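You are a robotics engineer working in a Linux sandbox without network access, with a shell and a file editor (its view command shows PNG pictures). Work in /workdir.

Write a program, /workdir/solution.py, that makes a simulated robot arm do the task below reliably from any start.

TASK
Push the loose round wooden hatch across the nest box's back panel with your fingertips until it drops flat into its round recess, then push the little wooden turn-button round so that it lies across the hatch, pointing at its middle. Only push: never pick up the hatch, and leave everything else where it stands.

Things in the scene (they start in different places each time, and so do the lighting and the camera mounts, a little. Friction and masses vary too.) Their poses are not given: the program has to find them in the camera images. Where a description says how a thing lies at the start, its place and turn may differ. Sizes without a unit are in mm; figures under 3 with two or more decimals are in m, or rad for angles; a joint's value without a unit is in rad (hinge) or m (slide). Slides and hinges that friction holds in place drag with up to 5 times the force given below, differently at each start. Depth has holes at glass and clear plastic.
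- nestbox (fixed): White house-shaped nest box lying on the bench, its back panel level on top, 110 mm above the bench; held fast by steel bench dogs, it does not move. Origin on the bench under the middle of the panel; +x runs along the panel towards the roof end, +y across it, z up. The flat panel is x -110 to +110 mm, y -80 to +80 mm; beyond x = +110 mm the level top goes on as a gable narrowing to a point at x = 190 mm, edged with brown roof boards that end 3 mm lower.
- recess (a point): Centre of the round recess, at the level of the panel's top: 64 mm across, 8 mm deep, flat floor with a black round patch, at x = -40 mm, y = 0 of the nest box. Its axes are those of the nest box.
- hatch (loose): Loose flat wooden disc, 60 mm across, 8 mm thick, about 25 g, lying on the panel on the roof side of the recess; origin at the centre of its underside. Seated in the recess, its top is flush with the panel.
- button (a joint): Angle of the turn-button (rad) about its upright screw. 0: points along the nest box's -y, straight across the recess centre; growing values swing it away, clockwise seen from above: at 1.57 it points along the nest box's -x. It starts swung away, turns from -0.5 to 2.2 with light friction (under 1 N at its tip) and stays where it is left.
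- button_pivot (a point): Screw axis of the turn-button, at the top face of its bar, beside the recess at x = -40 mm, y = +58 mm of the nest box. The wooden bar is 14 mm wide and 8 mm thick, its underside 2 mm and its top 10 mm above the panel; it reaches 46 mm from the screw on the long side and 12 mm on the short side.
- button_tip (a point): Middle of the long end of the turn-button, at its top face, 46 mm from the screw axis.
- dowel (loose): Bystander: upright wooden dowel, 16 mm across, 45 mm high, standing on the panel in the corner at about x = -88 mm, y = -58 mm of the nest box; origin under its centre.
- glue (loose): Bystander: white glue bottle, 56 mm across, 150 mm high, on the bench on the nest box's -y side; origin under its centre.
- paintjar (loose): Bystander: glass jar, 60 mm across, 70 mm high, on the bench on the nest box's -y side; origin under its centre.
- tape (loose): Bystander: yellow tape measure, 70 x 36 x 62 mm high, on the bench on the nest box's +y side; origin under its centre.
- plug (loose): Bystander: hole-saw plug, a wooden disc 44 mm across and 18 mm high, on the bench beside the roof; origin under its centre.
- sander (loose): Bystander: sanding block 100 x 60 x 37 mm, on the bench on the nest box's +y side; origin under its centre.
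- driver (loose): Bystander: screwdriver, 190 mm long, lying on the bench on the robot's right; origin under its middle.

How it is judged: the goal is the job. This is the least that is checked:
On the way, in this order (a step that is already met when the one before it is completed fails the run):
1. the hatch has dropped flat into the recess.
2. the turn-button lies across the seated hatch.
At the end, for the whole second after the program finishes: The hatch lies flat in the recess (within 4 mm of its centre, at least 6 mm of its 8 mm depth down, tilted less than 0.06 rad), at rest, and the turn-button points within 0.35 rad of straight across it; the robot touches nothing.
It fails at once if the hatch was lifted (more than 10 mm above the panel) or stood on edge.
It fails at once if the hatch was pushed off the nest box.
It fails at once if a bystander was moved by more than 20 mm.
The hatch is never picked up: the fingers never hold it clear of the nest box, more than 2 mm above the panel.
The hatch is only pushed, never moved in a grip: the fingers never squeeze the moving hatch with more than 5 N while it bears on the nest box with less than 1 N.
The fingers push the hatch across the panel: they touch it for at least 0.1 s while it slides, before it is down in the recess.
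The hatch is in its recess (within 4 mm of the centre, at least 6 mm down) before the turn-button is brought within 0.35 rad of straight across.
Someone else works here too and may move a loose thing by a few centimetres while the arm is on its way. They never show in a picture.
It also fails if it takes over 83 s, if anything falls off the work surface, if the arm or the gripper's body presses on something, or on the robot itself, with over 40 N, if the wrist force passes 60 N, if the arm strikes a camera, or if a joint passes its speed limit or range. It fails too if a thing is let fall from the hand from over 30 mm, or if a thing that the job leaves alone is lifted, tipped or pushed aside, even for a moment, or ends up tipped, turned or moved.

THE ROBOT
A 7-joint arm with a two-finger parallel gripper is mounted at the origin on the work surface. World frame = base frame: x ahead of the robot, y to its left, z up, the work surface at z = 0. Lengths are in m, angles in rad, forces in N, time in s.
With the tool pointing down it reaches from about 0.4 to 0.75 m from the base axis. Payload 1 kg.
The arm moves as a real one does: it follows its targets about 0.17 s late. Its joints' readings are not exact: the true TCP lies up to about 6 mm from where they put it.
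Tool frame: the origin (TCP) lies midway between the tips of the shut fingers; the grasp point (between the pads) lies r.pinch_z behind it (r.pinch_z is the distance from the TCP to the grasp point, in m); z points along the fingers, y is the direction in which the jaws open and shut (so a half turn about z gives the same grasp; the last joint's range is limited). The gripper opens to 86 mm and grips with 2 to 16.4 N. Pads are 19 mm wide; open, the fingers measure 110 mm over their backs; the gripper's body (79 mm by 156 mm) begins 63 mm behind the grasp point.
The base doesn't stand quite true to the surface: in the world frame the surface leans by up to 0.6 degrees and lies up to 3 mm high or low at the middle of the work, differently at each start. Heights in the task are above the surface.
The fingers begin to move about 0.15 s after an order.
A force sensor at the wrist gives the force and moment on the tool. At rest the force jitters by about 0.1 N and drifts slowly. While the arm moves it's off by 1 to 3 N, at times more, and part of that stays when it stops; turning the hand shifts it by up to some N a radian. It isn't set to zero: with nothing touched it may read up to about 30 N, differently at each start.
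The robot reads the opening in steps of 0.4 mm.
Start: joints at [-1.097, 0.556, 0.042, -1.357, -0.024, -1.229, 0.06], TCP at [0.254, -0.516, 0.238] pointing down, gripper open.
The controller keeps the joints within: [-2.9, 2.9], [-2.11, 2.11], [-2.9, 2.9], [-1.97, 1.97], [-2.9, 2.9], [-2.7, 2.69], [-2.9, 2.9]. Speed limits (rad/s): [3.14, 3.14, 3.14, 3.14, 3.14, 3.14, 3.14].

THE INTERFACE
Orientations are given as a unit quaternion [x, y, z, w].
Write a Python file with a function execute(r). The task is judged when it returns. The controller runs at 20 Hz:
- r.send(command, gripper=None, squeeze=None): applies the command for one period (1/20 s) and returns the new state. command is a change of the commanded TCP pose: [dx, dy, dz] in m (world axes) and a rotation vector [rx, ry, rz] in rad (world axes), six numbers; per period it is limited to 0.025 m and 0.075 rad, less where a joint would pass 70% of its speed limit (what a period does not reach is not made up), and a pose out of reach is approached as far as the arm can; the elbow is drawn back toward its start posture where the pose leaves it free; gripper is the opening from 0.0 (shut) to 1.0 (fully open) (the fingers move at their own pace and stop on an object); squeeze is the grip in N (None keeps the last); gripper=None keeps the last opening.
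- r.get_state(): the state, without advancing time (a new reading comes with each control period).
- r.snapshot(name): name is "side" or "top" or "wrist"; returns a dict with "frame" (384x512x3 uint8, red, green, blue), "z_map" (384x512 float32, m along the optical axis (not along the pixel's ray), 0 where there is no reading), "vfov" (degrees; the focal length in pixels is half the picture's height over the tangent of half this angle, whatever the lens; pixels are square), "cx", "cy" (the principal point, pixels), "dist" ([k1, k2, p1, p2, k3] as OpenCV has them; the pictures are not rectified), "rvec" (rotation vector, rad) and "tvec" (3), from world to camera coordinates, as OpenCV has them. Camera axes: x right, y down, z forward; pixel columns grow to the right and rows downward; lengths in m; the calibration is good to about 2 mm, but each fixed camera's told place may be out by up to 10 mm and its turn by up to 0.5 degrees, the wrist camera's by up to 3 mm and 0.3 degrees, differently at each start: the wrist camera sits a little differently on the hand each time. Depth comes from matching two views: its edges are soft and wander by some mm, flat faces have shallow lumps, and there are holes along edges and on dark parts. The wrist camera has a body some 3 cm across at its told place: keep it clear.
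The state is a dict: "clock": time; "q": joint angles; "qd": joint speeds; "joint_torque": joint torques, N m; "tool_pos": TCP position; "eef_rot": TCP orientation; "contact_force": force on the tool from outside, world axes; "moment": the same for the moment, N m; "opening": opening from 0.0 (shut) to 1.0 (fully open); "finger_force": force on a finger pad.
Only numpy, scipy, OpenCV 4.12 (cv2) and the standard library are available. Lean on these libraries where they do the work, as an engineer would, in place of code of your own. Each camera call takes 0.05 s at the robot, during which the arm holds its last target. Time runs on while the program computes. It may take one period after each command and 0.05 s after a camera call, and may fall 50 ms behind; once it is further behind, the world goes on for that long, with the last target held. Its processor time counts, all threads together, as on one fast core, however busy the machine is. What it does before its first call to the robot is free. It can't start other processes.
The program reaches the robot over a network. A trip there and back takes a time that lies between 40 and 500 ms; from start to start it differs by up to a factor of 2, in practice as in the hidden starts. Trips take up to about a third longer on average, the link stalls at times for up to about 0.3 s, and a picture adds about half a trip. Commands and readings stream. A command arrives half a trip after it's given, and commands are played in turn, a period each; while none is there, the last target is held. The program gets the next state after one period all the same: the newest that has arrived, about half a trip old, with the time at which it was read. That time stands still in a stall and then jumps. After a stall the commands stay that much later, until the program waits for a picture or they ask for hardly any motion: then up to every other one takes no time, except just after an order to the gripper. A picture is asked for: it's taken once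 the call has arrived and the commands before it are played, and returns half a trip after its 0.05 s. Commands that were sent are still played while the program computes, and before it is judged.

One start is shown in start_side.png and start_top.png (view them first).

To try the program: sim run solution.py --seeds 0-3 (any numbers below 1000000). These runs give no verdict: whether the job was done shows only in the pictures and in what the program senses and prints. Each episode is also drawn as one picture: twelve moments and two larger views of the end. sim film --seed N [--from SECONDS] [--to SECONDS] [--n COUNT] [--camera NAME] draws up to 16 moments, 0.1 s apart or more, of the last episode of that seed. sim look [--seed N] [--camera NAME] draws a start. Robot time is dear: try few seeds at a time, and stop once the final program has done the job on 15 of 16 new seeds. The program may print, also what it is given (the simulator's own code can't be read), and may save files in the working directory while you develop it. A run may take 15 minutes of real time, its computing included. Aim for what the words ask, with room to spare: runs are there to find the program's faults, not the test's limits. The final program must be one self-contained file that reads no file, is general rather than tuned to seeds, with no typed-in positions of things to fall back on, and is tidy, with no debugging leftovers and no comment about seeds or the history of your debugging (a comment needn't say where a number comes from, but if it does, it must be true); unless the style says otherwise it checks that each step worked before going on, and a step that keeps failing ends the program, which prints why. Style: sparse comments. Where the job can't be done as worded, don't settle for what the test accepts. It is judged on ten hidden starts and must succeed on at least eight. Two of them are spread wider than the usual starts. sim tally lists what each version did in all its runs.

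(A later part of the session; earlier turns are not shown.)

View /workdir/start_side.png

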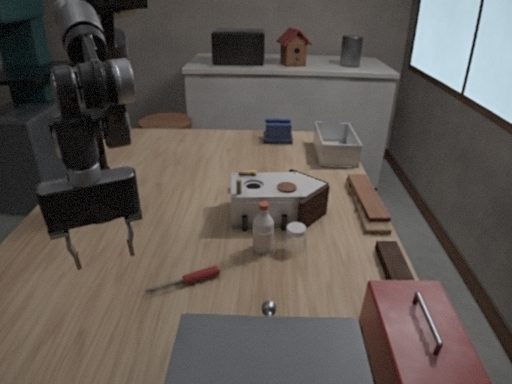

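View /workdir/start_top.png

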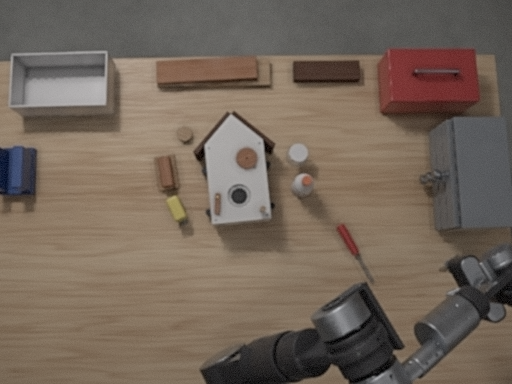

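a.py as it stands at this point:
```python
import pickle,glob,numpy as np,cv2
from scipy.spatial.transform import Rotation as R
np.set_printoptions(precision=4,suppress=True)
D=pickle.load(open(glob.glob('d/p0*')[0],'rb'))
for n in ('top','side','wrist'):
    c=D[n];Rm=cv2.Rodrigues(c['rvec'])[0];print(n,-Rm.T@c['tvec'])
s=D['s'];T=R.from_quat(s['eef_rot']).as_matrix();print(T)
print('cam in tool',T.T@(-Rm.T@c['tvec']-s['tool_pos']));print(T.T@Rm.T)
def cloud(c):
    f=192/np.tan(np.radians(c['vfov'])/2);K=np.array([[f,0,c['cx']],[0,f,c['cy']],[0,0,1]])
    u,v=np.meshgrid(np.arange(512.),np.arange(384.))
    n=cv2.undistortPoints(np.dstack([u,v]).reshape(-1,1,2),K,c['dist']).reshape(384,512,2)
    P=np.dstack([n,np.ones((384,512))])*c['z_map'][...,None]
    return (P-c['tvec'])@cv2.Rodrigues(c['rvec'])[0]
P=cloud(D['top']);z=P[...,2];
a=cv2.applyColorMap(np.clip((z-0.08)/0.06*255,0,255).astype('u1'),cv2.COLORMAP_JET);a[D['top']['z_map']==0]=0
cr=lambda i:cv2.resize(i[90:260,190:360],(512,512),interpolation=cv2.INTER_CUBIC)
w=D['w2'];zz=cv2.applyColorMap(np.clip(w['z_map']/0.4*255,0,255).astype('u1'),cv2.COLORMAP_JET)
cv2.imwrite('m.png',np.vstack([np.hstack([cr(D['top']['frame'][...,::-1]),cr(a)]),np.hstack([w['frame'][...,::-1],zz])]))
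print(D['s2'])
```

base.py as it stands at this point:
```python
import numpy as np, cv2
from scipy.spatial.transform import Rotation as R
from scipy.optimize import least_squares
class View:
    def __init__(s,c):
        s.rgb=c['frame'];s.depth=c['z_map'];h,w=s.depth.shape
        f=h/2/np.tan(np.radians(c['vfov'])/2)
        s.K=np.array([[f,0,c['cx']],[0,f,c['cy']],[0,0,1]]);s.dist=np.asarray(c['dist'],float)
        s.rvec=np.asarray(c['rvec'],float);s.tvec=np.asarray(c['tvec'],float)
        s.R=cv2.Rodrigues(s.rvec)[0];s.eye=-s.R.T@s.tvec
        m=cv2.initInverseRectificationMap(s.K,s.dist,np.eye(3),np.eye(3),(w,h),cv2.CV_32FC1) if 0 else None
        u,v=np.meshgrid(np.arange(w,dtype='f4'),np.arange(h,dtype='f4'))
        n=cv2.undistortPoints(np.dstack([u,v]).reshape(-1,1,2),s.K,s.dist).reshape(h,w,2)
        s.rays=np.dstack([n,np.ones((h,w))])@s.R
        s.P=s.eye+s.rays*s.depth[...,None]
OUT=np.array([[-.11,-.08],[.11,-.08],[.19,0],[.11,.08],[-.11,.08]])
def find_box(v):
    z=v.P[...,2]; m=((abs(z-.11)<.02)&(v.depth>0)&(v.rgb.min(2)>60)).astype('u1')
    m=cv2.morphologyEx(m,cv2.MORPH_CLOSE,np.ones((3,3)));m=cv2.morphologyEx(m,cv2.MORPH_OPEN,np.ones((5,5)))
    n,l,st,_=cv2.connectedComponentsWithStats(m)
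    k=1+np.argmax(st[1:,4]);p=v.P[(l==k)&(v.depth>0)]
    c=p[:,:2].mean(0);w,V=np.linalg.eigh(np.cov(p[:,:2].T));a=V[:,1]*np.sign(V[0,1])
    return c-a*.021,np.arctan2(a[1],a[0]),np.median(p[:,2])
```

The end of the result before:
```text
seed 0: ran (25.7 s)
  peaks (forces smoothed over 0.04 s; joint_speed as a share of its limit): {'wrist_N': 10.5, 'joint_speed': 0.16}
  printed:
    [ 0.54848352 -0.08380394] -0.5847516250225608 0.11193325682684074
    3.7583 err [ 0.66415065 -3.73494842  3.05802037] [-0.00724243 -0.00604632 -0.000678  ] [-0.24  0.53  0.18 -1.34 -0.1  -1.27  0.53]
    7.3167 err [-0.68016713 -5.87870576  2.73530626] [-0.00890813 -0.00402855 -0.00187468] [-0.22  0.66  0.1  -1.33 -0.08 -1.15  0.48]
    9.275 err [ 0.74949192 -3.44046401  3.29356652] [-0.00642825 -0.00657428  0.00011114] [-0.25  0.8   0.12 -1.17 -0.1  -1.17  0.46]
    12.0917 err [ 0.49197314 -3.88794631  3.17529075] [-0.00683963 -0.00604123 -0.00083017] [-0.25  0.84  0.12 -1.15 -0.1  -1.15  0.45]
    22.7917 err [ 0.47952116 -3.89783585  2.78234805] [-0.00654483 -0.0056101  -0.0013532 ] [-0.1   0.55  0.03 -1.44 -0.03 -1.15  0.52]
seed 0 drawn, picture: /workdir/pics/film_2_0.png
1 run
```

```bash
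cd /workdir; cat > a.py <<'E'
import pickle,numpy as np,cv2
np.set_printoptions(precision=2,suppress=True,linewidth=150)
L,S=pickle.load(open('d/p1.pkl','rb'))
I=[S[k][0]['frame'][...,::-1] for k in ('hi','hi4','mid','lo','touch','shut')]
cv2.imwrite('m.png',np.vstack([np.hstack(I[:3]),np.hstack(I[3:])]))
for i,(t,c,s) in enumerate(L):
    if i%4==0 or t in 'tu' or L[i-10][0]=='t': print(i,t,s['clock'],c*1e3,(s['tool_pos']-c)*1e3,s['contact_force'],round(s['opening'],3))
E
python3 a.py; python3 -c "import matplotlib"
```

View /workdir/m.png

```text
0 m 0.3667 [ 253.41 -511.87  235.48] [-0.13 -0.31 -0.02] [  6.16  11.82 -20.39] 0.999
4 m 0.5583 [ 261.09 -502.    235.88] [ -7.87 -10.24  -0.4 ] [  5.96  11.91 -20.37] 0.999
8 m 0.7667 [ 277.65 -480.7   236.73] [-24.47 -31.48  -1.05] [  5.88  11.89 -20.37] 0.999
12 m 0.9667 [ 301.45 -450.11  237.95] [-41.3  -57.2    0.89] [  5.36  11.45 -20.84] 0.999
16 m 1.1667 [ 330.82 -412.35  239.46] [-55.47 -75.78   0.24] [  6.33  11.8  -20.79] 0.999
20 m 1.3583 [ 364.12 -369.54  241.17] [-68.64 -91.9    0.  ] [  5.87  13.46 -21.16] 0.999
24 m 1.5667 [ 399.7 -323.8  243. ] [ -74.97 -100.34    0.02] [  5.25  12.14 -20.31] 0.999
28 m 1.7583 [ 435.89 -277.27  244.86] [ -80.04 -107.22   -0.01] [  5.6   12.64 -21.26] 0.999
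32 m 1.9667 [ 471.05 -232.07  246.67] [ -78.65 -105.73    0.2 ] [  6.85  11.26 -20.6 ] 0.999
36 m 2.1667 [ 503.52 -190.32  248.34] [ -74.56 -101.6     0.11] [  5.5   11.97 -20.67] 0.999
40 m 2.3667 [ 531.66 -154.15  249.78] [-70.   -91.05   1.77] [  5.06  12.24 -20.64] 0.999
44 m 2.5667 [ 553.8  -125.69  250.92] [-59.22 -77.29   3.3 ] [  5.82  11.88 -19.84] 0.999
48 m 2.7667 [ 568.3  -107.05  251.67] [-44.76 -58.62   3.96] [  6.71  13.62 -21.39] 0.999
52 m 2.975 [ 573.5  -100.36  251.93] [-24.51 -34.02   4.15] [  6.15  12.16 -20.23] 0.999
56 w 3.1667 [ 573.5  -100.36  251.93] [ -8.41 -14.53   2.84] [  5.4   12.22 -20.92] 0.999
60 w 3.3667 [ 573.5  -100.36  251.93] [-0.56 -4.55  2.72] [  5.4   11.55 -20.39] 0.999
64 w 3.5667 [ 573.5  -100.36  251.93] [ 0.92 -3.32  3.11] [  5.38  11.86 -20.32] 0.999
68 w 3.7583 [ 573.5  -100.36  251.93] [ 0.66 -3.73  3.06] [  5.51  12.21 -20.56] 0.999
72 w 4.4417 [ 573.5  -100.36  251.93] [ 0.57 -3.71  3.02] [  5.54  12.17 -20.5 ] 0.999
76 w 4.6333 [ 573.5  -100.36  251.93] [ 0.57 -3.74  3.03] [  5.5   12.3  -20.49] 0.999
80 w 4.8417 [ 573.5  -100.36  251.93] [ 0.59 -3.73  3.01] [  5.44  12.31 -20.42] 0.734
84 w 5.05 [ 573.5  -100.36  251.93] [ 0.49 -3.65  2.98] [  5.27  12.18 -20.45] 0.411
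88 w 5.2417 [ 573.5  -100.36  251.93] [ 0.56 -3.68  2.99] [  5.35  12.13 -20.44] 0.399
92 m 5.9083 [ 577.41 -102.95  241.  ] [-3.38 -1.14 13.97] [  5.43  12.23 -20.5 ] 0.399
96 m 6.1 [ 586.01 -108.64  216.93] [-12.     4.48  37.86] [  5.51  12.44 -20.18] 0.399
100 m 6.3083 [ 594.61 -114.34  192.87] [-16.66   8.1   53.82] [  4.62  11.8  -19.94] 0.399
104 m 6.5083 [ 598.51 -116.92  181.93] [-11.07   7.82  43.73] [  4.12  11.69 -20.42] 0.399
108 w 6.7167 [ 598.51 -116.92  181.93] [-3.89  2.04 17.63] [  6.16  11.71 -19.92] 0.399
112 w 6.9083 [ 598.51 -116.92  181.93] [-0.56 -2.39  4.75] [  5.25  12.5  -20.14] 0.399
116 w 7.1083 [ 598.51 -116.92  181.93] [-0.1  -4.19  3.26] [  5.28  12.54 -20.12] 0.399
120 w 7.3167 [ 598.51 -116.92  181.93] [-0.68 -5.88  2.74] [  5.77  12.34 -20.29] 0.399
124 m 7.975 [ 607.61 -122.94  174.  ] [-8.63  2.28 10.84] [  5.69  12.23 -20.44] 0.399
128 m 8.175 [ 626.33 -135.33  157.68] [-26.78  14.57  27.16] [  5.32  12.53 -20.16] 0.399
132 m 8.375 [ 641.84 -145.6   144.15] [-33.24  22.27  33.72] [  5.1   12.25 -20.14] 0.399
136 w 8.5833 [ 644.38 -147.28  141.93] [-19.37   8.93  20.04] [  5.57  12.22 -20.94] 0.399
140 w 8.775 [ 644.38 -147.28  141.93] [-5.33 -0.82  6.26] [  7.04  11.82 -20.63] 0.399
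144 w 8.975 [ 644.38 -147.28  141.93] [-0.13 -3.35  3.3 ] [  5.5   11.68 -19.97] 0.399
148 w 9.1667 [ 644.38 -147.28  141.93] [ 0.61 -3.67  3.49] [  5.31  11.93 -20.26] 0.399
152 m 10.75 [ 644.91 -147.63  140.79] [ 0.07 -3.28  4.15] [  5.42  12.12 -20.08] 0.399
156 m 10.95 [ 648.07 -149.73  133.97] [-3.08 -1.16 11.  ] [  5.59  12.12 -20.1 ] 0.399
160 m 11.1417 [ 651.59 -152.06  126.37] [-6.05  1.07 17.8 ] [  5.14  12.   -19.88] 0.399
164 w 11.35 [ 652.71 -152.8   123.93] [-4.65  1.41 13.84] [  5.07  12.13 -20.13] 0.399
168 w 11.55 [ 652.71 -152.8   123.93] [-1.14  0.05  6.26] [  5.63  12.43 -20.34] 0.399
172 w 11.7333 [ 652.71 -152.8   123.93] [-0.05 -3.3   3.32] [  6.01  11.91 -20.21] 0.399
176 w 11.95 [ 652.71 -152.8   123.93] [ 0.46 -3.88  3.31] [  6.    12.13 -20.47] 0.399
180 w 12.6167 [ 652.71 -152.8   123.93] [ 0.63 -3.93  3.01] [  5.84  12.33 -20.15] 0.399
184 w 12.8083 [ 652.71 -152.8   123.93] [ 0.63 -3.94  3.  ] [  5.92  12.59 -20.22] 0.399
185 t 12.8667 [ 652.71 -152.8   123.73] [ 0.63 -3.91  3.23] [  5.74  12.28 -20.19] 0.399
186 t 12.925 [ 652.71 -152.8   123.53] [ 0.63 -3.91  3.42] [  5.77  12.31 -20.27] 0.399
187 t 12.9667 [ 652.71 -152.8   123.33] [ 0.63 -3.95  3.6 ] [  5.81  12.19 -20.08] 0.399
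188 t 13.0083 [ 652.71 -152.8   123.13] [ 0.64 -3.97  3.82] [  5.93  12.18 -20.13] 0.399
189 t 13.0667 [ 652.71 -152.8   122.93] [ 0.61 -3.94  3.98] [  5.97  12.36 -20.19] 0.399
190 t 13.1167 [ 652.71 -152.8   122.73] [ 0.6  -4.02  4.18] [  5.81  12.52 -20.17] 0.399
191 t 13.1667 [ 652.71 -152.8   122.53] [ 0.45 -4.31  4.38] [  5.63  12.47 -20.05] 0.399
192 t 13.2167 [ 652.71 -152.8   122.33] [ 0.38 -4.59  4.61] [  5.73  12.15 -20.04] 0.399
193 t 13.2583 [ 652.71 -152.8   122.13] [ 0.26 -4.73  4.72] [  5.53  12.11 -20.25] 0.399
194 t 13.3167 [ 652.71 -152.8   121.93] [ 0.48 -4.65  4.75] [  5.77  11.85 -20.28] 0.399
195 t 13.3667 [ 652.71 -152.8   121.73] [ 0.51 -4.45  4.78] [  5.45  12.29 -20.24] 0.399
196 t 13.4167 [ 652.71 -152.8   121.53] [ 0.59 -4.46  4.83] [  5.47  12.37 -20.16] 0.399
197 t 13.4667 [ 652.71 -152.8   121.33] [ 0.6  -4.7   4.88] [  5.24  12.38 -20.16] 0.399
198 t 13.5167 [ 652.71 -152.8   121.13] [ 0.61 -4.88  4.98] [  5.24  12.46 -20.09] 0.399
199 t 13.5667 [ 652.71 -152.8   120.93] [ 0.69 -4.93  5.03] [  5.18  12.31 -20.24] 0.399
200 t 13.6167 [ 652.71 -152.8   120.73] [ 0.77 -4.86  5.07] [  5.37  12.34 -20.3 ] 0.399
201 t 13.6667 [ 652.71 -152.8   120.53] [ 0.85 -4.82  5.11] [  5.54  12.22 -20.25] 0.399
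202 t 13.7167 [ 652.71 -152.8   120.33] [ 0.92 -4.92  5.18] [  5.37  12.27 -20.3 ] 0.399
203 t 13.7667 [ 652.71 -152.8   120.13] [ 0.92 -5.05  5.21] [  5.46  12.06 -20.06] 0.399
204 t 13.8167 [ 652.71 -152.8   119.93] [ 1.08 -4.87  5.31] [  5.51  11.9  -20.25] 0.399
205 t 13.875 [ 652.71 -152.8   119.73] [ 1.29 -4.41  5.33] [  5.31  12.36 -20.11] 0.399
206 t 13.9083 [ 652.71 -152.8   119.53] [ 1.4  -4.19  5.44] [  5.38  12.25 -19.98] 0.399
207 t 13.9667 [ 652.71 -152.8   119.33] [ 1.52 -3.99  5.44] [  5.15  12.27 -19.95] 0.399
208 t 14.0167 [ 652.71 -152.8   119.13] [ 1.59 -4.02  5.5 ] [  5.31  12.3  -19.98] 0.399
209 t 14.0667 [ 652.71 -152.8   118.93] [ 1.67 -4.07  5.59] [  5.36  12.45 -20.08] 0.399
210 t 14.1083 [ 652.71 -152.8   118.73] [ 1.72 -4.11  5.65] [  5.35  12.36 -19.98] 0.399
211 t 14.1667 [ 652.71 -152.8   118.53] [ 1.81 -4.06  5.67] [  5.34  12.47 -19.97] 0.399
212 t 14.2083 [ 652.71 -152.8   118.33] [ 1.88 -4.04  5.74] [  5.48  12.27 -19.97] 0.399
213 t 14.2667 [ 652.71 -152.8   118.13] [ 1.94 -4.02  5.74] [  5.38  11.99 -20.02] 0.399
214 t 14.325 [ 652.71 -152.8   117.93] [ 1.46 -3.91  5.45] [  5.43  12.35 -20.23] 0.399
215 t 14.3583 [ 652.71 -152.8   117.73] [ 1.29 -3.85  5.33] [  5.41  12.11 -20.28] 0.399
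216 t 14.4083 [ 652.71 -152.8   117.53] [ 1.05 -3.82  5.11] [  5.64  12.05 -20.15] 0.399
217 t 14.4583 [ 652.71 -152.8   117.33] [ 0.94 -3.79  5.02] [  5.58  11.97 -20.23] 0.399
218 t 14.5083 [ 652.71 -152.8   117.13] [ 0.89 -3.78  5.01] [  5.6   12.2  -19.85] 0.399
219 t 14.5667 [ 652.71 -152.8   116.93] [ 0.81 -3.78  4.93] [  5.54  11.9  -19.99] 0.399
220 t 14.6167 [ 652.71 -152.8   116.73] [ 0.76 -3.75  4.87] [  5.54  11.92 -20.17] 0.399
221 t 14.6583 [ 652.71 -152.8   116.53] [ 0.71 -3.77  4.9 ] [  5.37  12.   -20.32] 0.399
222 t 14.7167 [ 652.71 -152.8   116.33] [ 0.67 -3.73  4.82] [  5.57  11.93 -20.21] 0.399
223 t 14.7667 [ 652.71 -152.8   116.13] [ 0.64 -3.74  4.8 ] [  5.67  12.18 -20.11] 0.399
224 t 14.8167 [ 652.71 -152.8   115.93] [ 0.64 -3.71  4.77] [  5.5   12.12 -20.19] 0.399
225 t 14.875 [ 652.71 -152.8   115.73] [ 0.63 -3.73  4.76] [  5.63  11.95 -20.31] 0.399
226 t 14.9083 [ 652.71 -152.8   115.53] [ 0.6  -3.72  4.79] [  5.47  11.98 -20.37] 0.399
227 t 14.9667 [ 652.71 -152.8   115.33] [ 0.58 -3.73  4.75] [  5.53  12.05 -20.11] 0.399
228 t 15.0167 [ 652.71 -152.8   115.13] [ 0.58 -3.71  4.75] [  5.4   11.96 -20.35] 0.399
229 t 15.0667 [ 652.71 -152.8   114.93] [ 0.59 -3.71  4.76] [  5.5   12.17 -20.14] 0.399
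230 t 15.1167 [ 652.71 -152.8   114.73] [ 0.57 -3.74  4.73] [  5.54  12.09 -20.16] 0.399
231 t 15.175 [ 652.71 -152.8   114.53] [ 0.58 -3.72  4.71] [  5.45  12.14 -20.01] 0.399
232 t 15.2167 [ 652.71 -152.8   114.33] [ 0.59 -3.72  4.76] [  5.56  12.04 -20.17] 0.399
233 t 15.2667 [ 652.71 -152.8   114.13] [ 0.57 -3.72  4.76] [  5.56  11.99 -20.09] 0.399
234 t 15.3167 [ 652.71 -152.8   113.93] [ 0.56 -3.72  4.74] [  5.53  11.9  -20.14] 0.399
235 t 15.3667 [ 652.71 -152.8   113.73] [ 0.58 -3.73  4.75] [  5.52  12.01 -20.27] 0.399
236 t 15.4167 [ 652.71 -152.8   113.53] [ 0.57 -3.7   4.74] [  5.26  11.88 -20.05] 0.399
237 t 15.4667 [ 652.71 -152.8   113.33] [ 0.59 -3.71  4.77] [  5.5   11.97 -20.23] 0.399
238 t 15.5 [ 652.71 -152.8   113.13] [ 0.58 -3.74  4.83] [  5.55  11.84 -20.12] 0.399
239 t 15.5583 [ 652.71 -152.8   112.93] [ 0.57 -3.73  4.79] [  5.42  11.69 -20.15] 0.399
240 t 15.6167 [ 652.71 -152.8   112.73] [ 0.55 -3.73  4.74] [  5.84  11.88 -20.02] 0.399
241 t 15.6667 [ 652.71 -152.8   112.53] [ 0.57 -3.74  4.77] [  5.81  11.99 -20.34] 0.399
242 t 15.7167 [ 652.71 -152.8   112.33] [ 0.56 -3.72  4.76] [  5.86  12.13 -20.07] 0.399
243 t 15.7667 [ 652.71 -152.8   112.13] [ 0.57 -3.72  4.79] [  5.81  12.01 -20.13] 0.399
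244 t 15.8167 [ 652.71 -152.8   111.93] [ 0.57 -3.73  4.77] [  5.68  12.08 -20.15] 0.399
245 t 15.8667 [ 652.71 -152.8   111.73] [ 0.57 -3.74  4.78] [  5.64  12.3  -20.27] 0.399
246 t 15.925 [ 652.71 -152.8   111.53] [ 0.57 -3.72  4.75] [  5.67  12.29 -20.48] 0.399
247 t 15.9667 [ 652.71 -152.8   111.33] [ 0.56 -3.72  4.77] [  5.66  12.36 -20.32] 0.399
248 t 16.0083 [ 652.71 -152.8   111.13] [ 0.57 -3.74  4.82] [  5.51  12.35 -20.06] 0.399
249 t 16.0667 [ 652.71 -152.8   110.93] [ 0.57 -3.69  4.77] [  5.75  12.1  -20.28] 0.399
250 t 16.1083 [ 652.71 -152.8   110.73] [ 0.56 -3.73  4.82] [  5.58  12.23 -20.23] 0.399
251 t 16.1667 [ 652.71 -152.8   110.53] [ 0.56 -3.73  4.79] [  5.57  12.19 -20.19] 0.399
252 t 16.2167 [ 652.71 -152.8   110.33] [ 0.58 -3.72  4.79] [  5.58  12.19 -20.15] 0.399
253 t 16.2583 [ 652.71 -152.8   110.13] [ 0.57 -3.72  4.81] [  5.65  12.25 -20.17] 0.399
254 t 16.3083 [ 652.71 -152.8   109.93] [ 0.57 -3.71  4.81] [  5.49  11.98 -20.08] 0.399
255 t 16.3667 [ 652.71 -152.8   109.73] [ 0.56 -3.69  4.77] [  5.45  12.01 -20.03] 0.399
256 t 16.4 [ 652.71 -152.8   109.53] [ 0.55 -3.73  4.85] [  5.2   12.05 -20.1 ] 0.399
257 t 16.4 [ 652.71 -152.8   109.33] [ 0.55 -3.73  5.05] [  5.2   12.05 -20.1 ] 0.399
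258 t 16.5167 [ 652.71 -152.8   109.13] [ 0.56 -3.71  4.77] [  5.51  12.43 -20.  ] 0.399
259 t 16.5667 [ 652.71 -152.8   108.93] [ 0.58 -3.73  4.78] [  5.66  12.38 -20.15] 0.399
260 t 16.625 [ 652.71 -152.8   108.73] [ 0.57 -3.76  4.76] [  5.59  12.31 -20.3 ] 0.399
261 t 16.6667 [ 652.71 -152.8   108.53] [ 0.58 -3.72  4.8 ] [  5.55  12.4  -20.12] 0.399
262 t 16.725 [ 652.71 -152.8   108.33] [ 0.55 -3.71  4.76] [  5.54  12.52 -20.36] 0.399
263 t 16.7667 [ 652.71 -152.8   108.13] [ 0.58 -3.72  4.85] [  5.4   12.23 -20.29] 0.399
264 t 16.8167 [ 652.71 -152.8   107.93] [ 0.56 -3.72  4.87] [  5.68  12.36 -20.28] 0.399
265 t 16.8667 [ 652.71 -152.8   107.73] [ 0.59 -3.74  4.98] [  5.5   12.39 -19.69] 0.399
266 t 16.9167 [ 652.71 -152.8   107.53] [ 0.59 -3.73  5.17] [  5.35  12.34 -19.27] 0.399
267 t 16.975 [ 652.71 -152.8   107.33] [ 0.6  -3.73  5.35] [  5.05  12.39 -18.67] 0.399
268 t 17.0083 [ 652.71 -152.8   107.13] [ 0.6  -3.76  5.55] [  5.03  12.43 -18.14] 0.399
269 t 17.0667 [ 652.71 -152.8   106.93] [ 0.6  -3.72  5.74] [  4.67  12.5  -17.19] 0.399
270 t 17.1167 [ 652.71 -152.8   106.73] [ 0.63 -3.72  5.95] [  4.42  12.77 -16.27] 0.399
271 t 17.1667 [ 652.71 -152.8   106.53] [ 0.63 -3.75  6.12] [  4.02  12.83 -15.27] 0.399
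272 w 17.2 [ 652.71 -152.8   106.53] [ 0.62 -3.73  6.11] [  3.88  12.84 -14.68] 0.399
273 w 17.2667 [ 652.71 -152.8   106.53] [ 0.62 -3.75  6.07] [  3.47  13.17 -13.64] 0.399
274 w 17.3083 [ 652.71 -152.8   106.53] [ 0.62 -3.75  6.09] [  3.19  13.18 -13.2 ] 0.399
275 w 17.3667 [ 652.71 -152.8   106.53] [ 0.63 -3.74  6.07] [  3.05  13.26 -12.65] 0.399
276 w 17.4167 [ 652.71 -152.8   106.53] [ 0.63 -3.74  6.04] [  2.9   13.27 -12.3 ] 0.399
277 w 17.4667 [ 652.71 -152.8   106.53] [ 0.63 -3.74  6.07] [  2.8   13.23 -11.65] 0.399
278 w 17.5167 [ 652.71 -152.8   106.53] [ 0.64 -3.75  6.08] [  2.54  13.46 -11.22] 0.399
279 w 17.575 [ 652.71 -152.8   106.53] [ 0.66 -3.73  6.07] [  2.3   13.43 -10.86] 0.399
280 w 17.6083 [ 652.71 -152.8   106.53] [ 0.63 -3.76  6.06] [  2.27  13.68 -10.7 ] 0.399
281 w 17.675 [ 652.71 -152.8   106.53] [ 0.64 -3.76  6.06] [  2.29  13.46 -10.65] 0.399
284 u 18.2917 [ 652.71 -152.8   106.73] [ 0.63 -3.76  5.84] [  2.33  13.61 -10.42] 0.399
285 u 18.35 [ 652.71 -152.8   106.93] [ 0.62 -3.74  5.64] [  2.29  13.48 -10.48] 0.399
286 u 18.4 [ 652.71 -152.8   107.13] [ 0.64 -3.78  5.46] [  2.4   13.54 -10.43] 0.399
287 u 18.45 [ 652.71 -152.8   107.33] [ 0.63 -3.75  5.25] [  2.2   13.47 -10.4 ] 0.399
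288 u 18.5083 [ 652.71 -152.8   107.53] [ 0.64 -3.74  5.05] [  2.24  13.59 -10.31] 0.399
289 u 18.55 [ 652.71 -152.8   107.73] [ 0.64 -3.74  4.86] [  2.36  13.58 -10.38] 0.399
290 u 18.6 [ 652.71 -152.8   107.93] [ 0.64 -3.75  4.67] [  2.15  13.52 -10.26] 0.399
291 u 18.65 [ 652.71 -152.8   108.13] [ 0.62 -3.75  4.46] [  2.33  13.59 -10.51] 0.399
292 u 18.7 [ 652.71 -152.8   108.33] [ 0.64 -3.75  4.26] [  2.39  13.5  -10.42] 0.399
293 u 18.75 [ 652.71 -152.8   108.53] [ 0.63 -3.72  4.04] [  2.32  13.51 -10.44] 0.399
294 u 18.8 [ 652.71 -152.8   108.73] [ 0.64 -3.74  3.86] [  2.27  13.5  -10.61] 0.399
295 u 18.8417 [ 652.71 -152.8   108.93] [ 0.64 -3.74  3.66] [  2.18  13.51 -10.55] 0.399
296 u 18.9 [ 652.71 -152.8   109.13] [ 0.62 -3.77  3.44] [  2.27  13.49 -10.49] 0.399
297 u 18.95 [ 652.71 -152.8   109.33] [ 0.64 -3.74  3.27] [  2.31  13.54 -10.48] 0.399
298 u 19.0 [ 652.71 -152.8   109.53] [ 0.64 -3.75  3.07] [  2.21  13.35 -10.37] 0.399
299 u 19.0417 [ 652.71 -152.8   109.73] [ 0.63 -3.75  2.87] [  2.24  13.48 -10.48] 0.399
300 u 19.1 [ 652.71 -152.8   109.93] [ 0.63 -3.75  2.66] [  2.4   13.52 -10.4 ] 0.399
301 u 19.15 [ 652.71 -152.8   110.13] [ 0.62 -3.75  2.44] [  2.46  13.51 -10.41] 0.399
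302 u 19.2 [ 652.71 -152.8   110.33] [ 0.63 -3.74  2.27] [  2.53  13.36 -10.55] 0.399
303 u 19.25 [ 652.71 -152.8   110.53] [ 0.62 -3.74  2.05] [  2.65  13.49 -10.59] 0.399
304 u 19.3083 [ 652.71 -152.8   110.73] [ 0.62 -3.74  1.85] [  2.87  13.38 -10.77] 0.399
305 u 19.35 [ 652.71 -152.8   110.93] [ 0.62 -3.74  1.65] [  3.    13.36 -10.95] 0.399
306 u 19.4083 [ 652.71 -152.8   111.13] [ 0.6  -3.73  1.44] [  3.13  13.35 -10.94] 0.399
307 u 19.45 [ 652.71 -152.8   111.33] [ 0.6  -3.76  1.28] [  3.23  13.3  -11.02] 0.399
308 u 19.4917 [ 652.71 -152.8   111.53] [ 0.62 -3.73  1.07] [  3.61  13.11 -11.22] 0.399
309 u 19.5583 [ 652.71 -152.8   111.73] [ 0.62 -3.74  0.87] [  3.81  13.2  -11.26] 0.399
310 u 19.6 [ 652.71 -152.8   111.93] [ 0.62 -3.73  0.69] [  3.96  13.22 -11.43] 0.399
311 u 19.65 [ 652.71 -152.8   112.13] [ 0.59 -3.77  0.46] [  4.04  13.16 -11.54] 0.399
312 u 19.6917 [ 652.71 -152.8   112.33] [ 0.6  -3.73  0.27] [  4.27  13.1  -11.65] 0.399
313 u 19.75 [ 652.71 -152.8   112.53] [ 0.6  -3.78  0.09] [  4.34  13.03 -11.86] 0.399
316 w 19.9 [ 652.71 -152.8   112.53] [ 0.57 -3.73  0.05] [  4.73  13.02 -12.16] 0.399
320 w 20.1 [ 652.71 -152.8   112.53] [ 0.57 -3.73  0.07] [  5.45  12.82 -12.47] 0.399
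324 w 20.3 [ 652.71 -152.8   112.53] [ 0.56 -3.75  0.09] [  5.76  12.78 -12.56] 0.399
328 m 20.5 [ 650.54 -150.81  114.85] [ 2.73 -5.74 -2.24] [  5.96  12.8  -12.74] 0.399
332 m 20.7083 [ 641.91 -142.87  124.05] [ 11.36 -13.68 -11.44] [  5.89  12.84 -12.81] 0.399
336 m 20.9 [ 628.55 -130.59  138.3 ] [ 24.48 -25.79 -25.56] [  8.7   10.55 -19.49] 0.399
340 m 21.1 [ 612.46 -115.79  155.47] [ 30.11 -31.3  -34.63] [  6.28  12.32 -20.31] 0.399
344 m 21.3083 [ 595.61 -100.3   173.44] [ 35.03 -35.6  -34.62] [  5.13  12.28 -20.83] 0.399
348 m 21.5 [580.01 -85.96 190.08] [ 36.2  -36.07 -34.41] [  5.7   12.19 -20.89] 0.399
352 m 21.7 [567.65 -74.59 203.27] [ 32.96 -32.29 -29.62] [  5.42  11.76 -20.24] 0.399
356 m 21.9 [560.51 -68.03 210.88] [ 23.74 -24.39 -20.41] [  5.41  12.24 -19.78] 0.399
360 w 22.1 [559.52 -67.13 211.93] [ 11.62 -13.45  -7.77] [  5.62  11.71 -19.55] 0.399
364 w 22.3 [559.52 -67.13 211.93] [ 3.44 -6.02  0.68] [  5.73  12.74 -20.22] 0.399
368 w 22.5 [559.52 -67.13 211.93] [ 0.89 -4.19  2.61] [  5.69  12.29 -20.27] 0.399
372 w 22.6917 [559.52 -67.13 211.93] [ 0.55 -3.99  2.73] [  5.73  12.17 -20.28] 0.399
376 w 22.9 [559.52 -67.13 211.93] [ 0.41 -3.8   2.82] [  5.81  12.28 -20.37] 0.399
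380 w 23.1 [559.52 -67.13 211.93] [ 0.29 -3.73  2.84] [  5.75  12.28 -20.3 ] 0.399
384 w 23.3083 [559.52 -67.13 211.93] [ 0.18 -3.69  2.87] [  5.72  12.33 -20.33] 0.315
388 w 23.5 [559.52 -67.13 211.93] [ 0.08 -3.69  2.91] [  5.86  12.29 -20.33] 0.017
392 w 23.7 [559.52 -67.13 211.93] [-0.   -3.68  2.94] [  5.74  12.11 -20.13] 0.004
Traceback (most recent call last):
  File "<string>", line 1, in <module>
    import matplotlib
ModuleNotFoundError: No module named 'matplotlib'
```

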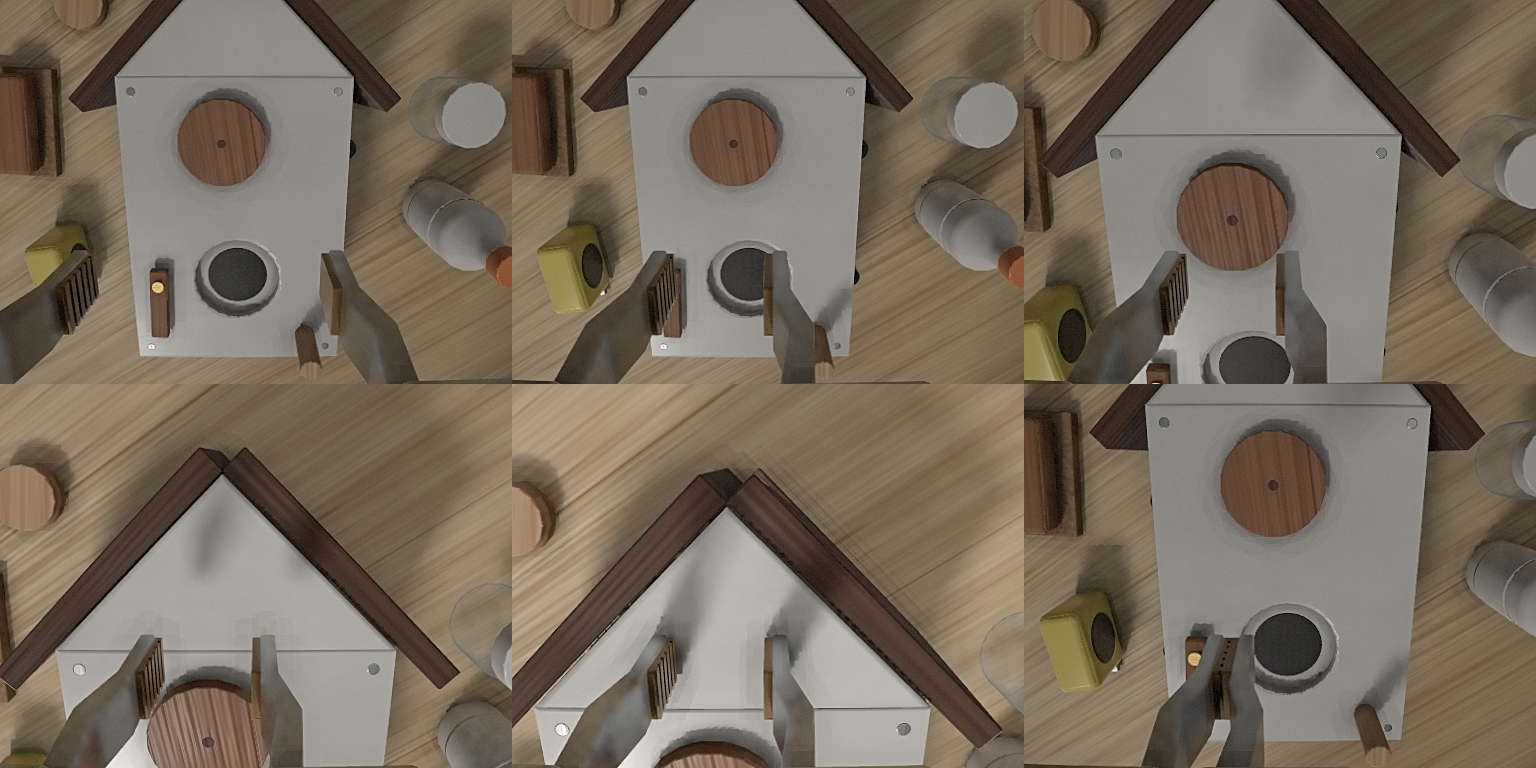

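```bash
cd /workdir; cat > a.py <<'E'
import pickle,numpy as np,cv2,time
from base import *
np.set_printoptions(precision=2,suppress=True,linewidth=150)
L,S=pickle.load(open('d/p1.pkl','rb'))
O=[]
c0=np.array([.5485,-.0838]);yaw=-.5847
Rz=R.from_euler('z',yaw).as_matrix()
for k in ('hi','hi4','mid','lo','lo2','touch','shut'):
    t=time.process_time();v=View(S[k][0]);t=time.process_time()-t;s=S[k][1]
    hsv=cv2.cvtColor(v.rgb,cv2.COLOR_RGB2HSV)
    m=(abs(v.P[...,2]-.112)<.008)&(hsv[...,1]<35)&(v.depth>0)
    m=cv2.erode(m.astype('u1'),np.ones((5,5)))>0
    p=v.P[m][::7];A=np.c_[p[:,:2]-c0,np.ones(len(p))]
    f=least_squares(lambda a:A@a-p[:,2],[0,0,.11],loss='cauchy',f_scale=.001);a=f.x
    T=R.from_quat(s['eef_rot']).as_matrix()
    print(k,round(t,3),a*1e3,'z at touch',(a[:2]@([.6533,-.1565]-c0)+a[2])*1e3,np.std(f.fun)*1e3,'eye',T.T@(v.eye-s['tool_pos'])*1e3)
    Q=(v.P-s['tool_pos'])@T*1e3
    fm=(v.depth>0)&(Q[...,2]<5)&(Q[...,2]>-25)&(abs(Q[...,0])<15)&(abs(Q[...,1])<60)
    if k in('hi','hi4','shut'):
      for sg in(1,-1):
        for z0 in(-20,-15,-10,-6,-3,0):
            q=Q[fm&(Q[...,1]*sg>0)&(Q[...,2]>z0)&(Q[...,2]<z0+3)]
            if len(q):print('   ',sg,z0,len(q),np.percentile(q[:,0],[3,50,97]),np.percentile(q[:,1],[3,50,97]))
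    gx,gy=np.meshgrid(np.arange(-120,130,.5),np.arange(100,-100,-.5))
    W=np.dstack([gx,gy,0*gx])/1e3@Rz.T;W[...,2]=W[...,:2]@a[:2]+a[2];W[...,:2]+=c0
    uv=cv2.projectPoints(W.reshape(-1,3),v.rvec,v.tvec,v.K,v.dist)[0].reshape(*gx.shape,2).astype('f4')
    O.append(cv2.remap(v.rgb,uv,None,cv2.INTER_LINEAR)[...,::-1])
cv2.imwrite('m.png',np.vstack([np.hstack(O[:3]),np.hstack([O[3],O[5],O[6]])]))
cv2.imwrite('m2.png',np.hstack([cv2.resize(S[k][0]['frame'][230:384,120:320,::-1],None,fx=4,fy=4,interpolation=cv2.INTER_CUBIC) for k in('touch','shut')]))
E
python3 a.py
```

View /workdir/m.png

View /workdir/m2.png

```text
hi 0.024 [  5.74   9.96 114.53] z at touch 114.41234912240702 2.1113758468586896 eye [  73.73   19.53 -145.53]
    1 -20 166 [-6.89  8.31  9.23] [42.42 44.17 50.61]
    1 -15 146 [-7.69  7.99  9.16] [42.3  43.45 49.58]
    1 -10 123 [-8.16  8.03  9.12] [42.36 44.26 52.04]
    1 -6 72 [-9.7   7.58  8.86] [42.76 44.51 53.74]
    1 -3 28 [-11.72   6.08   7.9 ] [43.11 44.17 54.45]
    1 0 14 [-11.67   5.72   6.75] [43.4  46.02 50.95]
    -1 -20 277 [-8.8   3.44  8.95] [-49.67 -43.11 -42.4 ]
    -1 -15 234 [-9.2   4.55  9.37] [-49.89 -43.3  -42.31]
    -1 -10 214 [-8.11  4.79  9.08] [-50.47 -43.33 -42.7 ]
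    -1 -6 107 [-10.47   4.15   8.64] [-51.95 -43.7  -42.97]
    -1 -3 25 [-11.91   6.42   7.79] [-56.39 -47.08 -44.01]
    -1 0 18 [-12.17  -2.43   6.  ] [-55.27 -45.54 -45.22]
hi4 0.017 [  5.09   9.49 114.56] z at touch 114.40509456454124 1.8707781388952993 eye [  73.77   19.53 -145.53]
    1 -20 96 [-8.09  8.65  9.43] [16.87 21.64 25.14]
    1 -15 100 [-1.99  8.72  9.51] [17.18 21.03 24.98]
    1 -10 77 [-10.56   8.85   9.47] [16.31 20.35 24.59]
    1 -6 46 [-6.52  8.28  9.  ] [17.15 21.67 26.53]
    1 -3 13 [-6.4  6.9  7.9] [18.64 21.53 27.75]
    1 0 10 [-2.    5.86  6.77] [16.64 20.59 24.65]
    -1 -20 205 [-7.62  7.84  9.47] [-24.99 -17.62 -16.67]
    -1 -15 169 [-9.69  6.44  9.48] [-26.33 -17.46 -16.94]
    -1 -10 163 [-11.91   6.11   9.18] [-34.69 -17.68 -17.04]
    -1 -6 68 [-10.35   7.02   8.93] [-26.32 -19.15 -17.55]
    -1 -3 30 [-13.38  -0.11   8.01] [-35.9  -18.66 -18.08]
    -1 0 18 [-13.13   1.91   6.57] [-39.06 -20.85 -18.61]
mid 0.018 [  4.19   9.75 114.6 ] z at touch 114.32983310978551 1.8629942557731973 eye [  73.39   20.58 -144.7 ]
lo 0.017 [  1.3   10.87 114.77] z at touch 114.118355221831 0.6243339561277825 eye [  73.65   19.57 -145.56]
lo2 0.017 [  0.69  11.17 114.86] z at touch 114.1166504453186 0.6129941682699892 eye [  73.67   19.51 -145.54]
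touch 0.016 [  0.78  11.67 114.9 ] z at touch 114.13446318487854 0.615369866585109 eye [  73.71   19.51 -145.5 ]
shut 0.017 [  6.3    8.92 114.59] z at touch 114.60520621712585 2.127490166220855 eye [  73.76   19.5  -145.51]
    1 -20 115 [1.31 8.55 9.36] [0.31 5.15 8.37]
    1 -15 109 [-0.97  8.62  9.38] [0.4  4.6  8.34]
    1 -10 91 [-5.54  8.73  9.34] [0.18 4.8  8.19]
    1 -6 44 [-9.22  8.24  9.27] [0.43 5.09 7.86]
    1 -3 16 [-6.3   7.79  8.33] [0.74 5.94 7.7 ]
    1 0 4 [-4.48  5.5   6.88] [1.9  4.79 7.46]
    -1 -20 106 [2.26 8.68 9.44] [-10.58  -4.11  -0.38]
    -1 -15 74 [0.47 8.53 9.27] [-11.54  -4.06  -0.47]
    -1 -10 80 [2.12 8.38 9.21] [-10.84  -4.28  -0.38]
    -1 -6 42 [4.21 8.22 8.74] [-9.81 -5.32 -1.16]
    -1 -3 23 [-5.82  7.01  7.88] [-14.58  -6.26  -0.52]
    -1 0 7 [-5.61  5.44  6.95] [-14.08  -8.25  -4.52]
```

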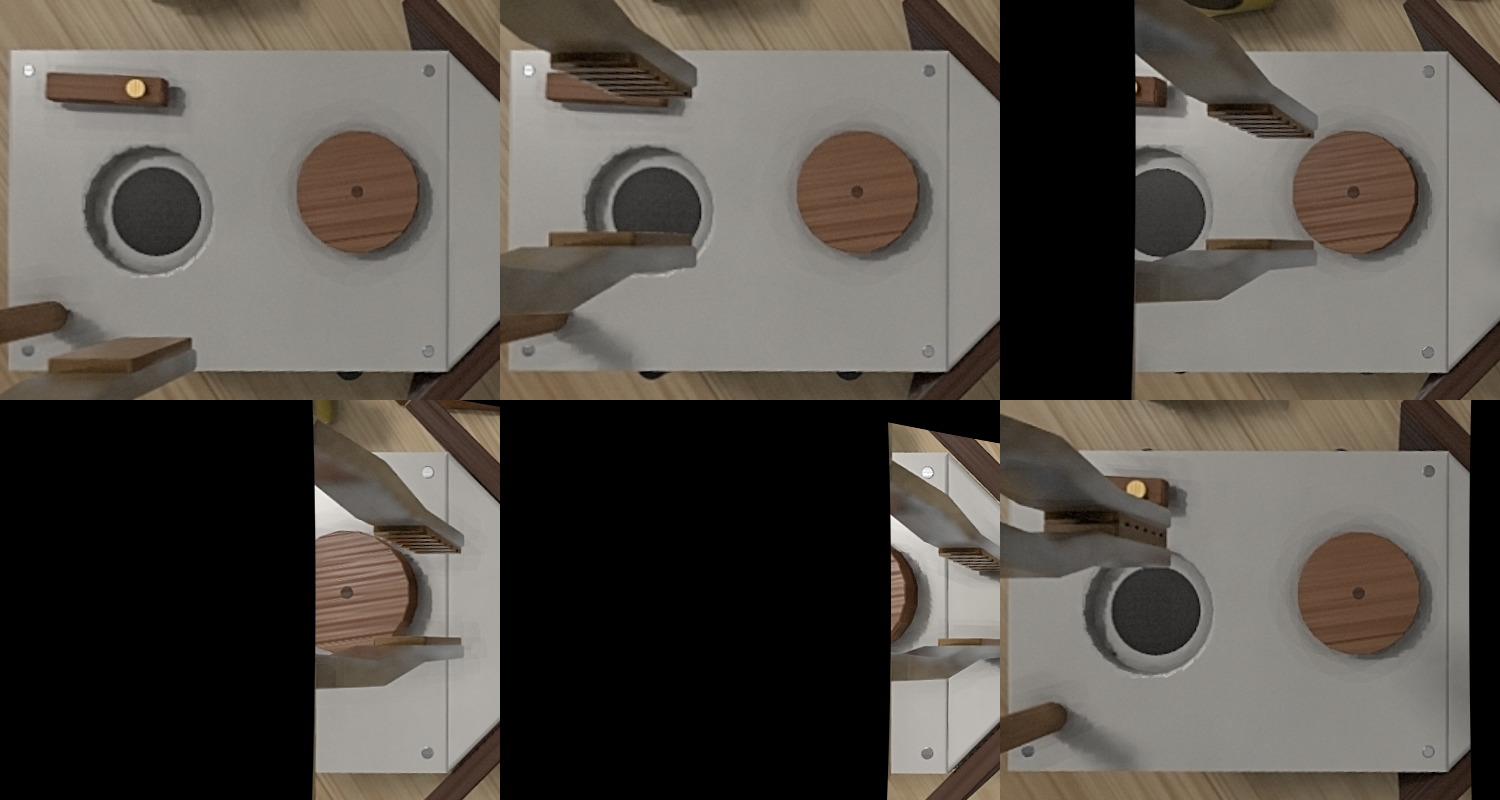

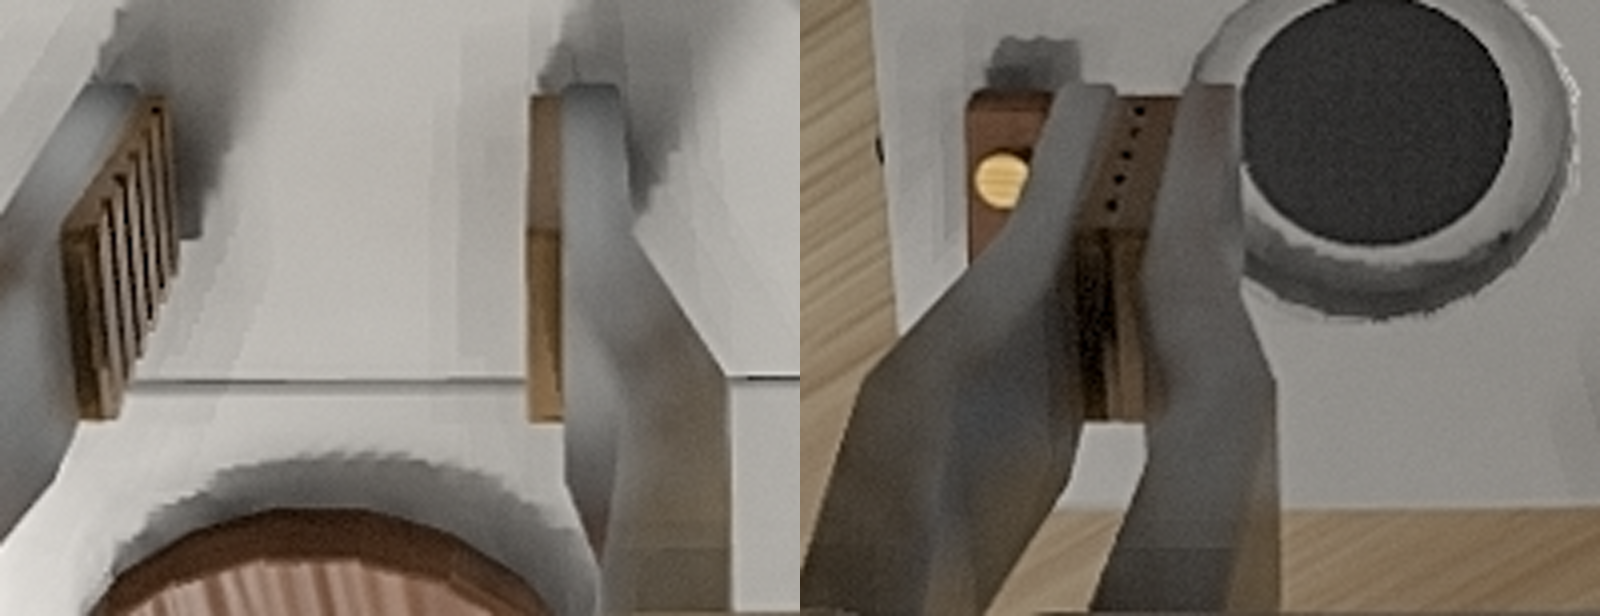

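```bash
cd /workdir; for s in $(seq 4 23); do sim look --seed $s --camera top >/dev/null; done; python3 -c "
import cv2,numpy as np
I=[cv2.imread(f'pics/look_{i}.png')[30:290,90:430] for i in range(6,26)]
for k,i in enumerate(I): cv2.putText(i,str(k+4),(5,250),0,.7,(255,255,255),2)
cv2.imwrite('m.png',np.vstack([np.hstack(I[i:i+5]) for i in range(0,20,5)]))"
cat > a.py <<'E'
import pickle,numpy as np
from base import *
np.set_printoptions(precision=4,suppress=True,linewidth=150)
L,S=pickle.load(open('d/p1.pkl','rb'))
Q=np.array([s['q'] for _,_,s in L]);P=np.array([s['tool_pos'] for _,_,s in L]);Rr=R.from_quat([s['eef_rot'] for _,_,s in L])
import itertools
best=[]
for sg in itertools.product((1,-1),repeat=3):
    M=R.identity(len(Q));Ms=[]
    for j,(a,s) in enumerate(zip('zyzyzyz',(1,sg[0],1,sg[1],1,sg[2],1))):
        M=M*R.from_euler(a,s*Q[:,j]);Ms.append(M.as_matrix())
    best.append((np.std((M.inv()*Rr).as_matrix(),0).max(),sg,Ms))
e,sg,Ms=min(best,key=lambda b:b[0]);print(e,sg)
A=np.concatenate([np.tile(np.eye(3)[:,2:],(len(Q),1,1))]+[Ms[2][:,:,[0,2]],Ms[4][:,:,[0,2]],Ms[6][:,:,2:]],2).reshape(-1,6)
x=np.linalg.lstsq(A,P.ravel(),rcond=None);print(x[0],np.std(A@x[0]-P.ravel()))
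E
python3 a.py
```

View /workdir/m.png

```text
1.7052597991392316e-16 (1, -1, -1)
[ 3.1758 -0.0034  0.4891  0.147   0.3818  3.0898] 0.00614943043829212
```

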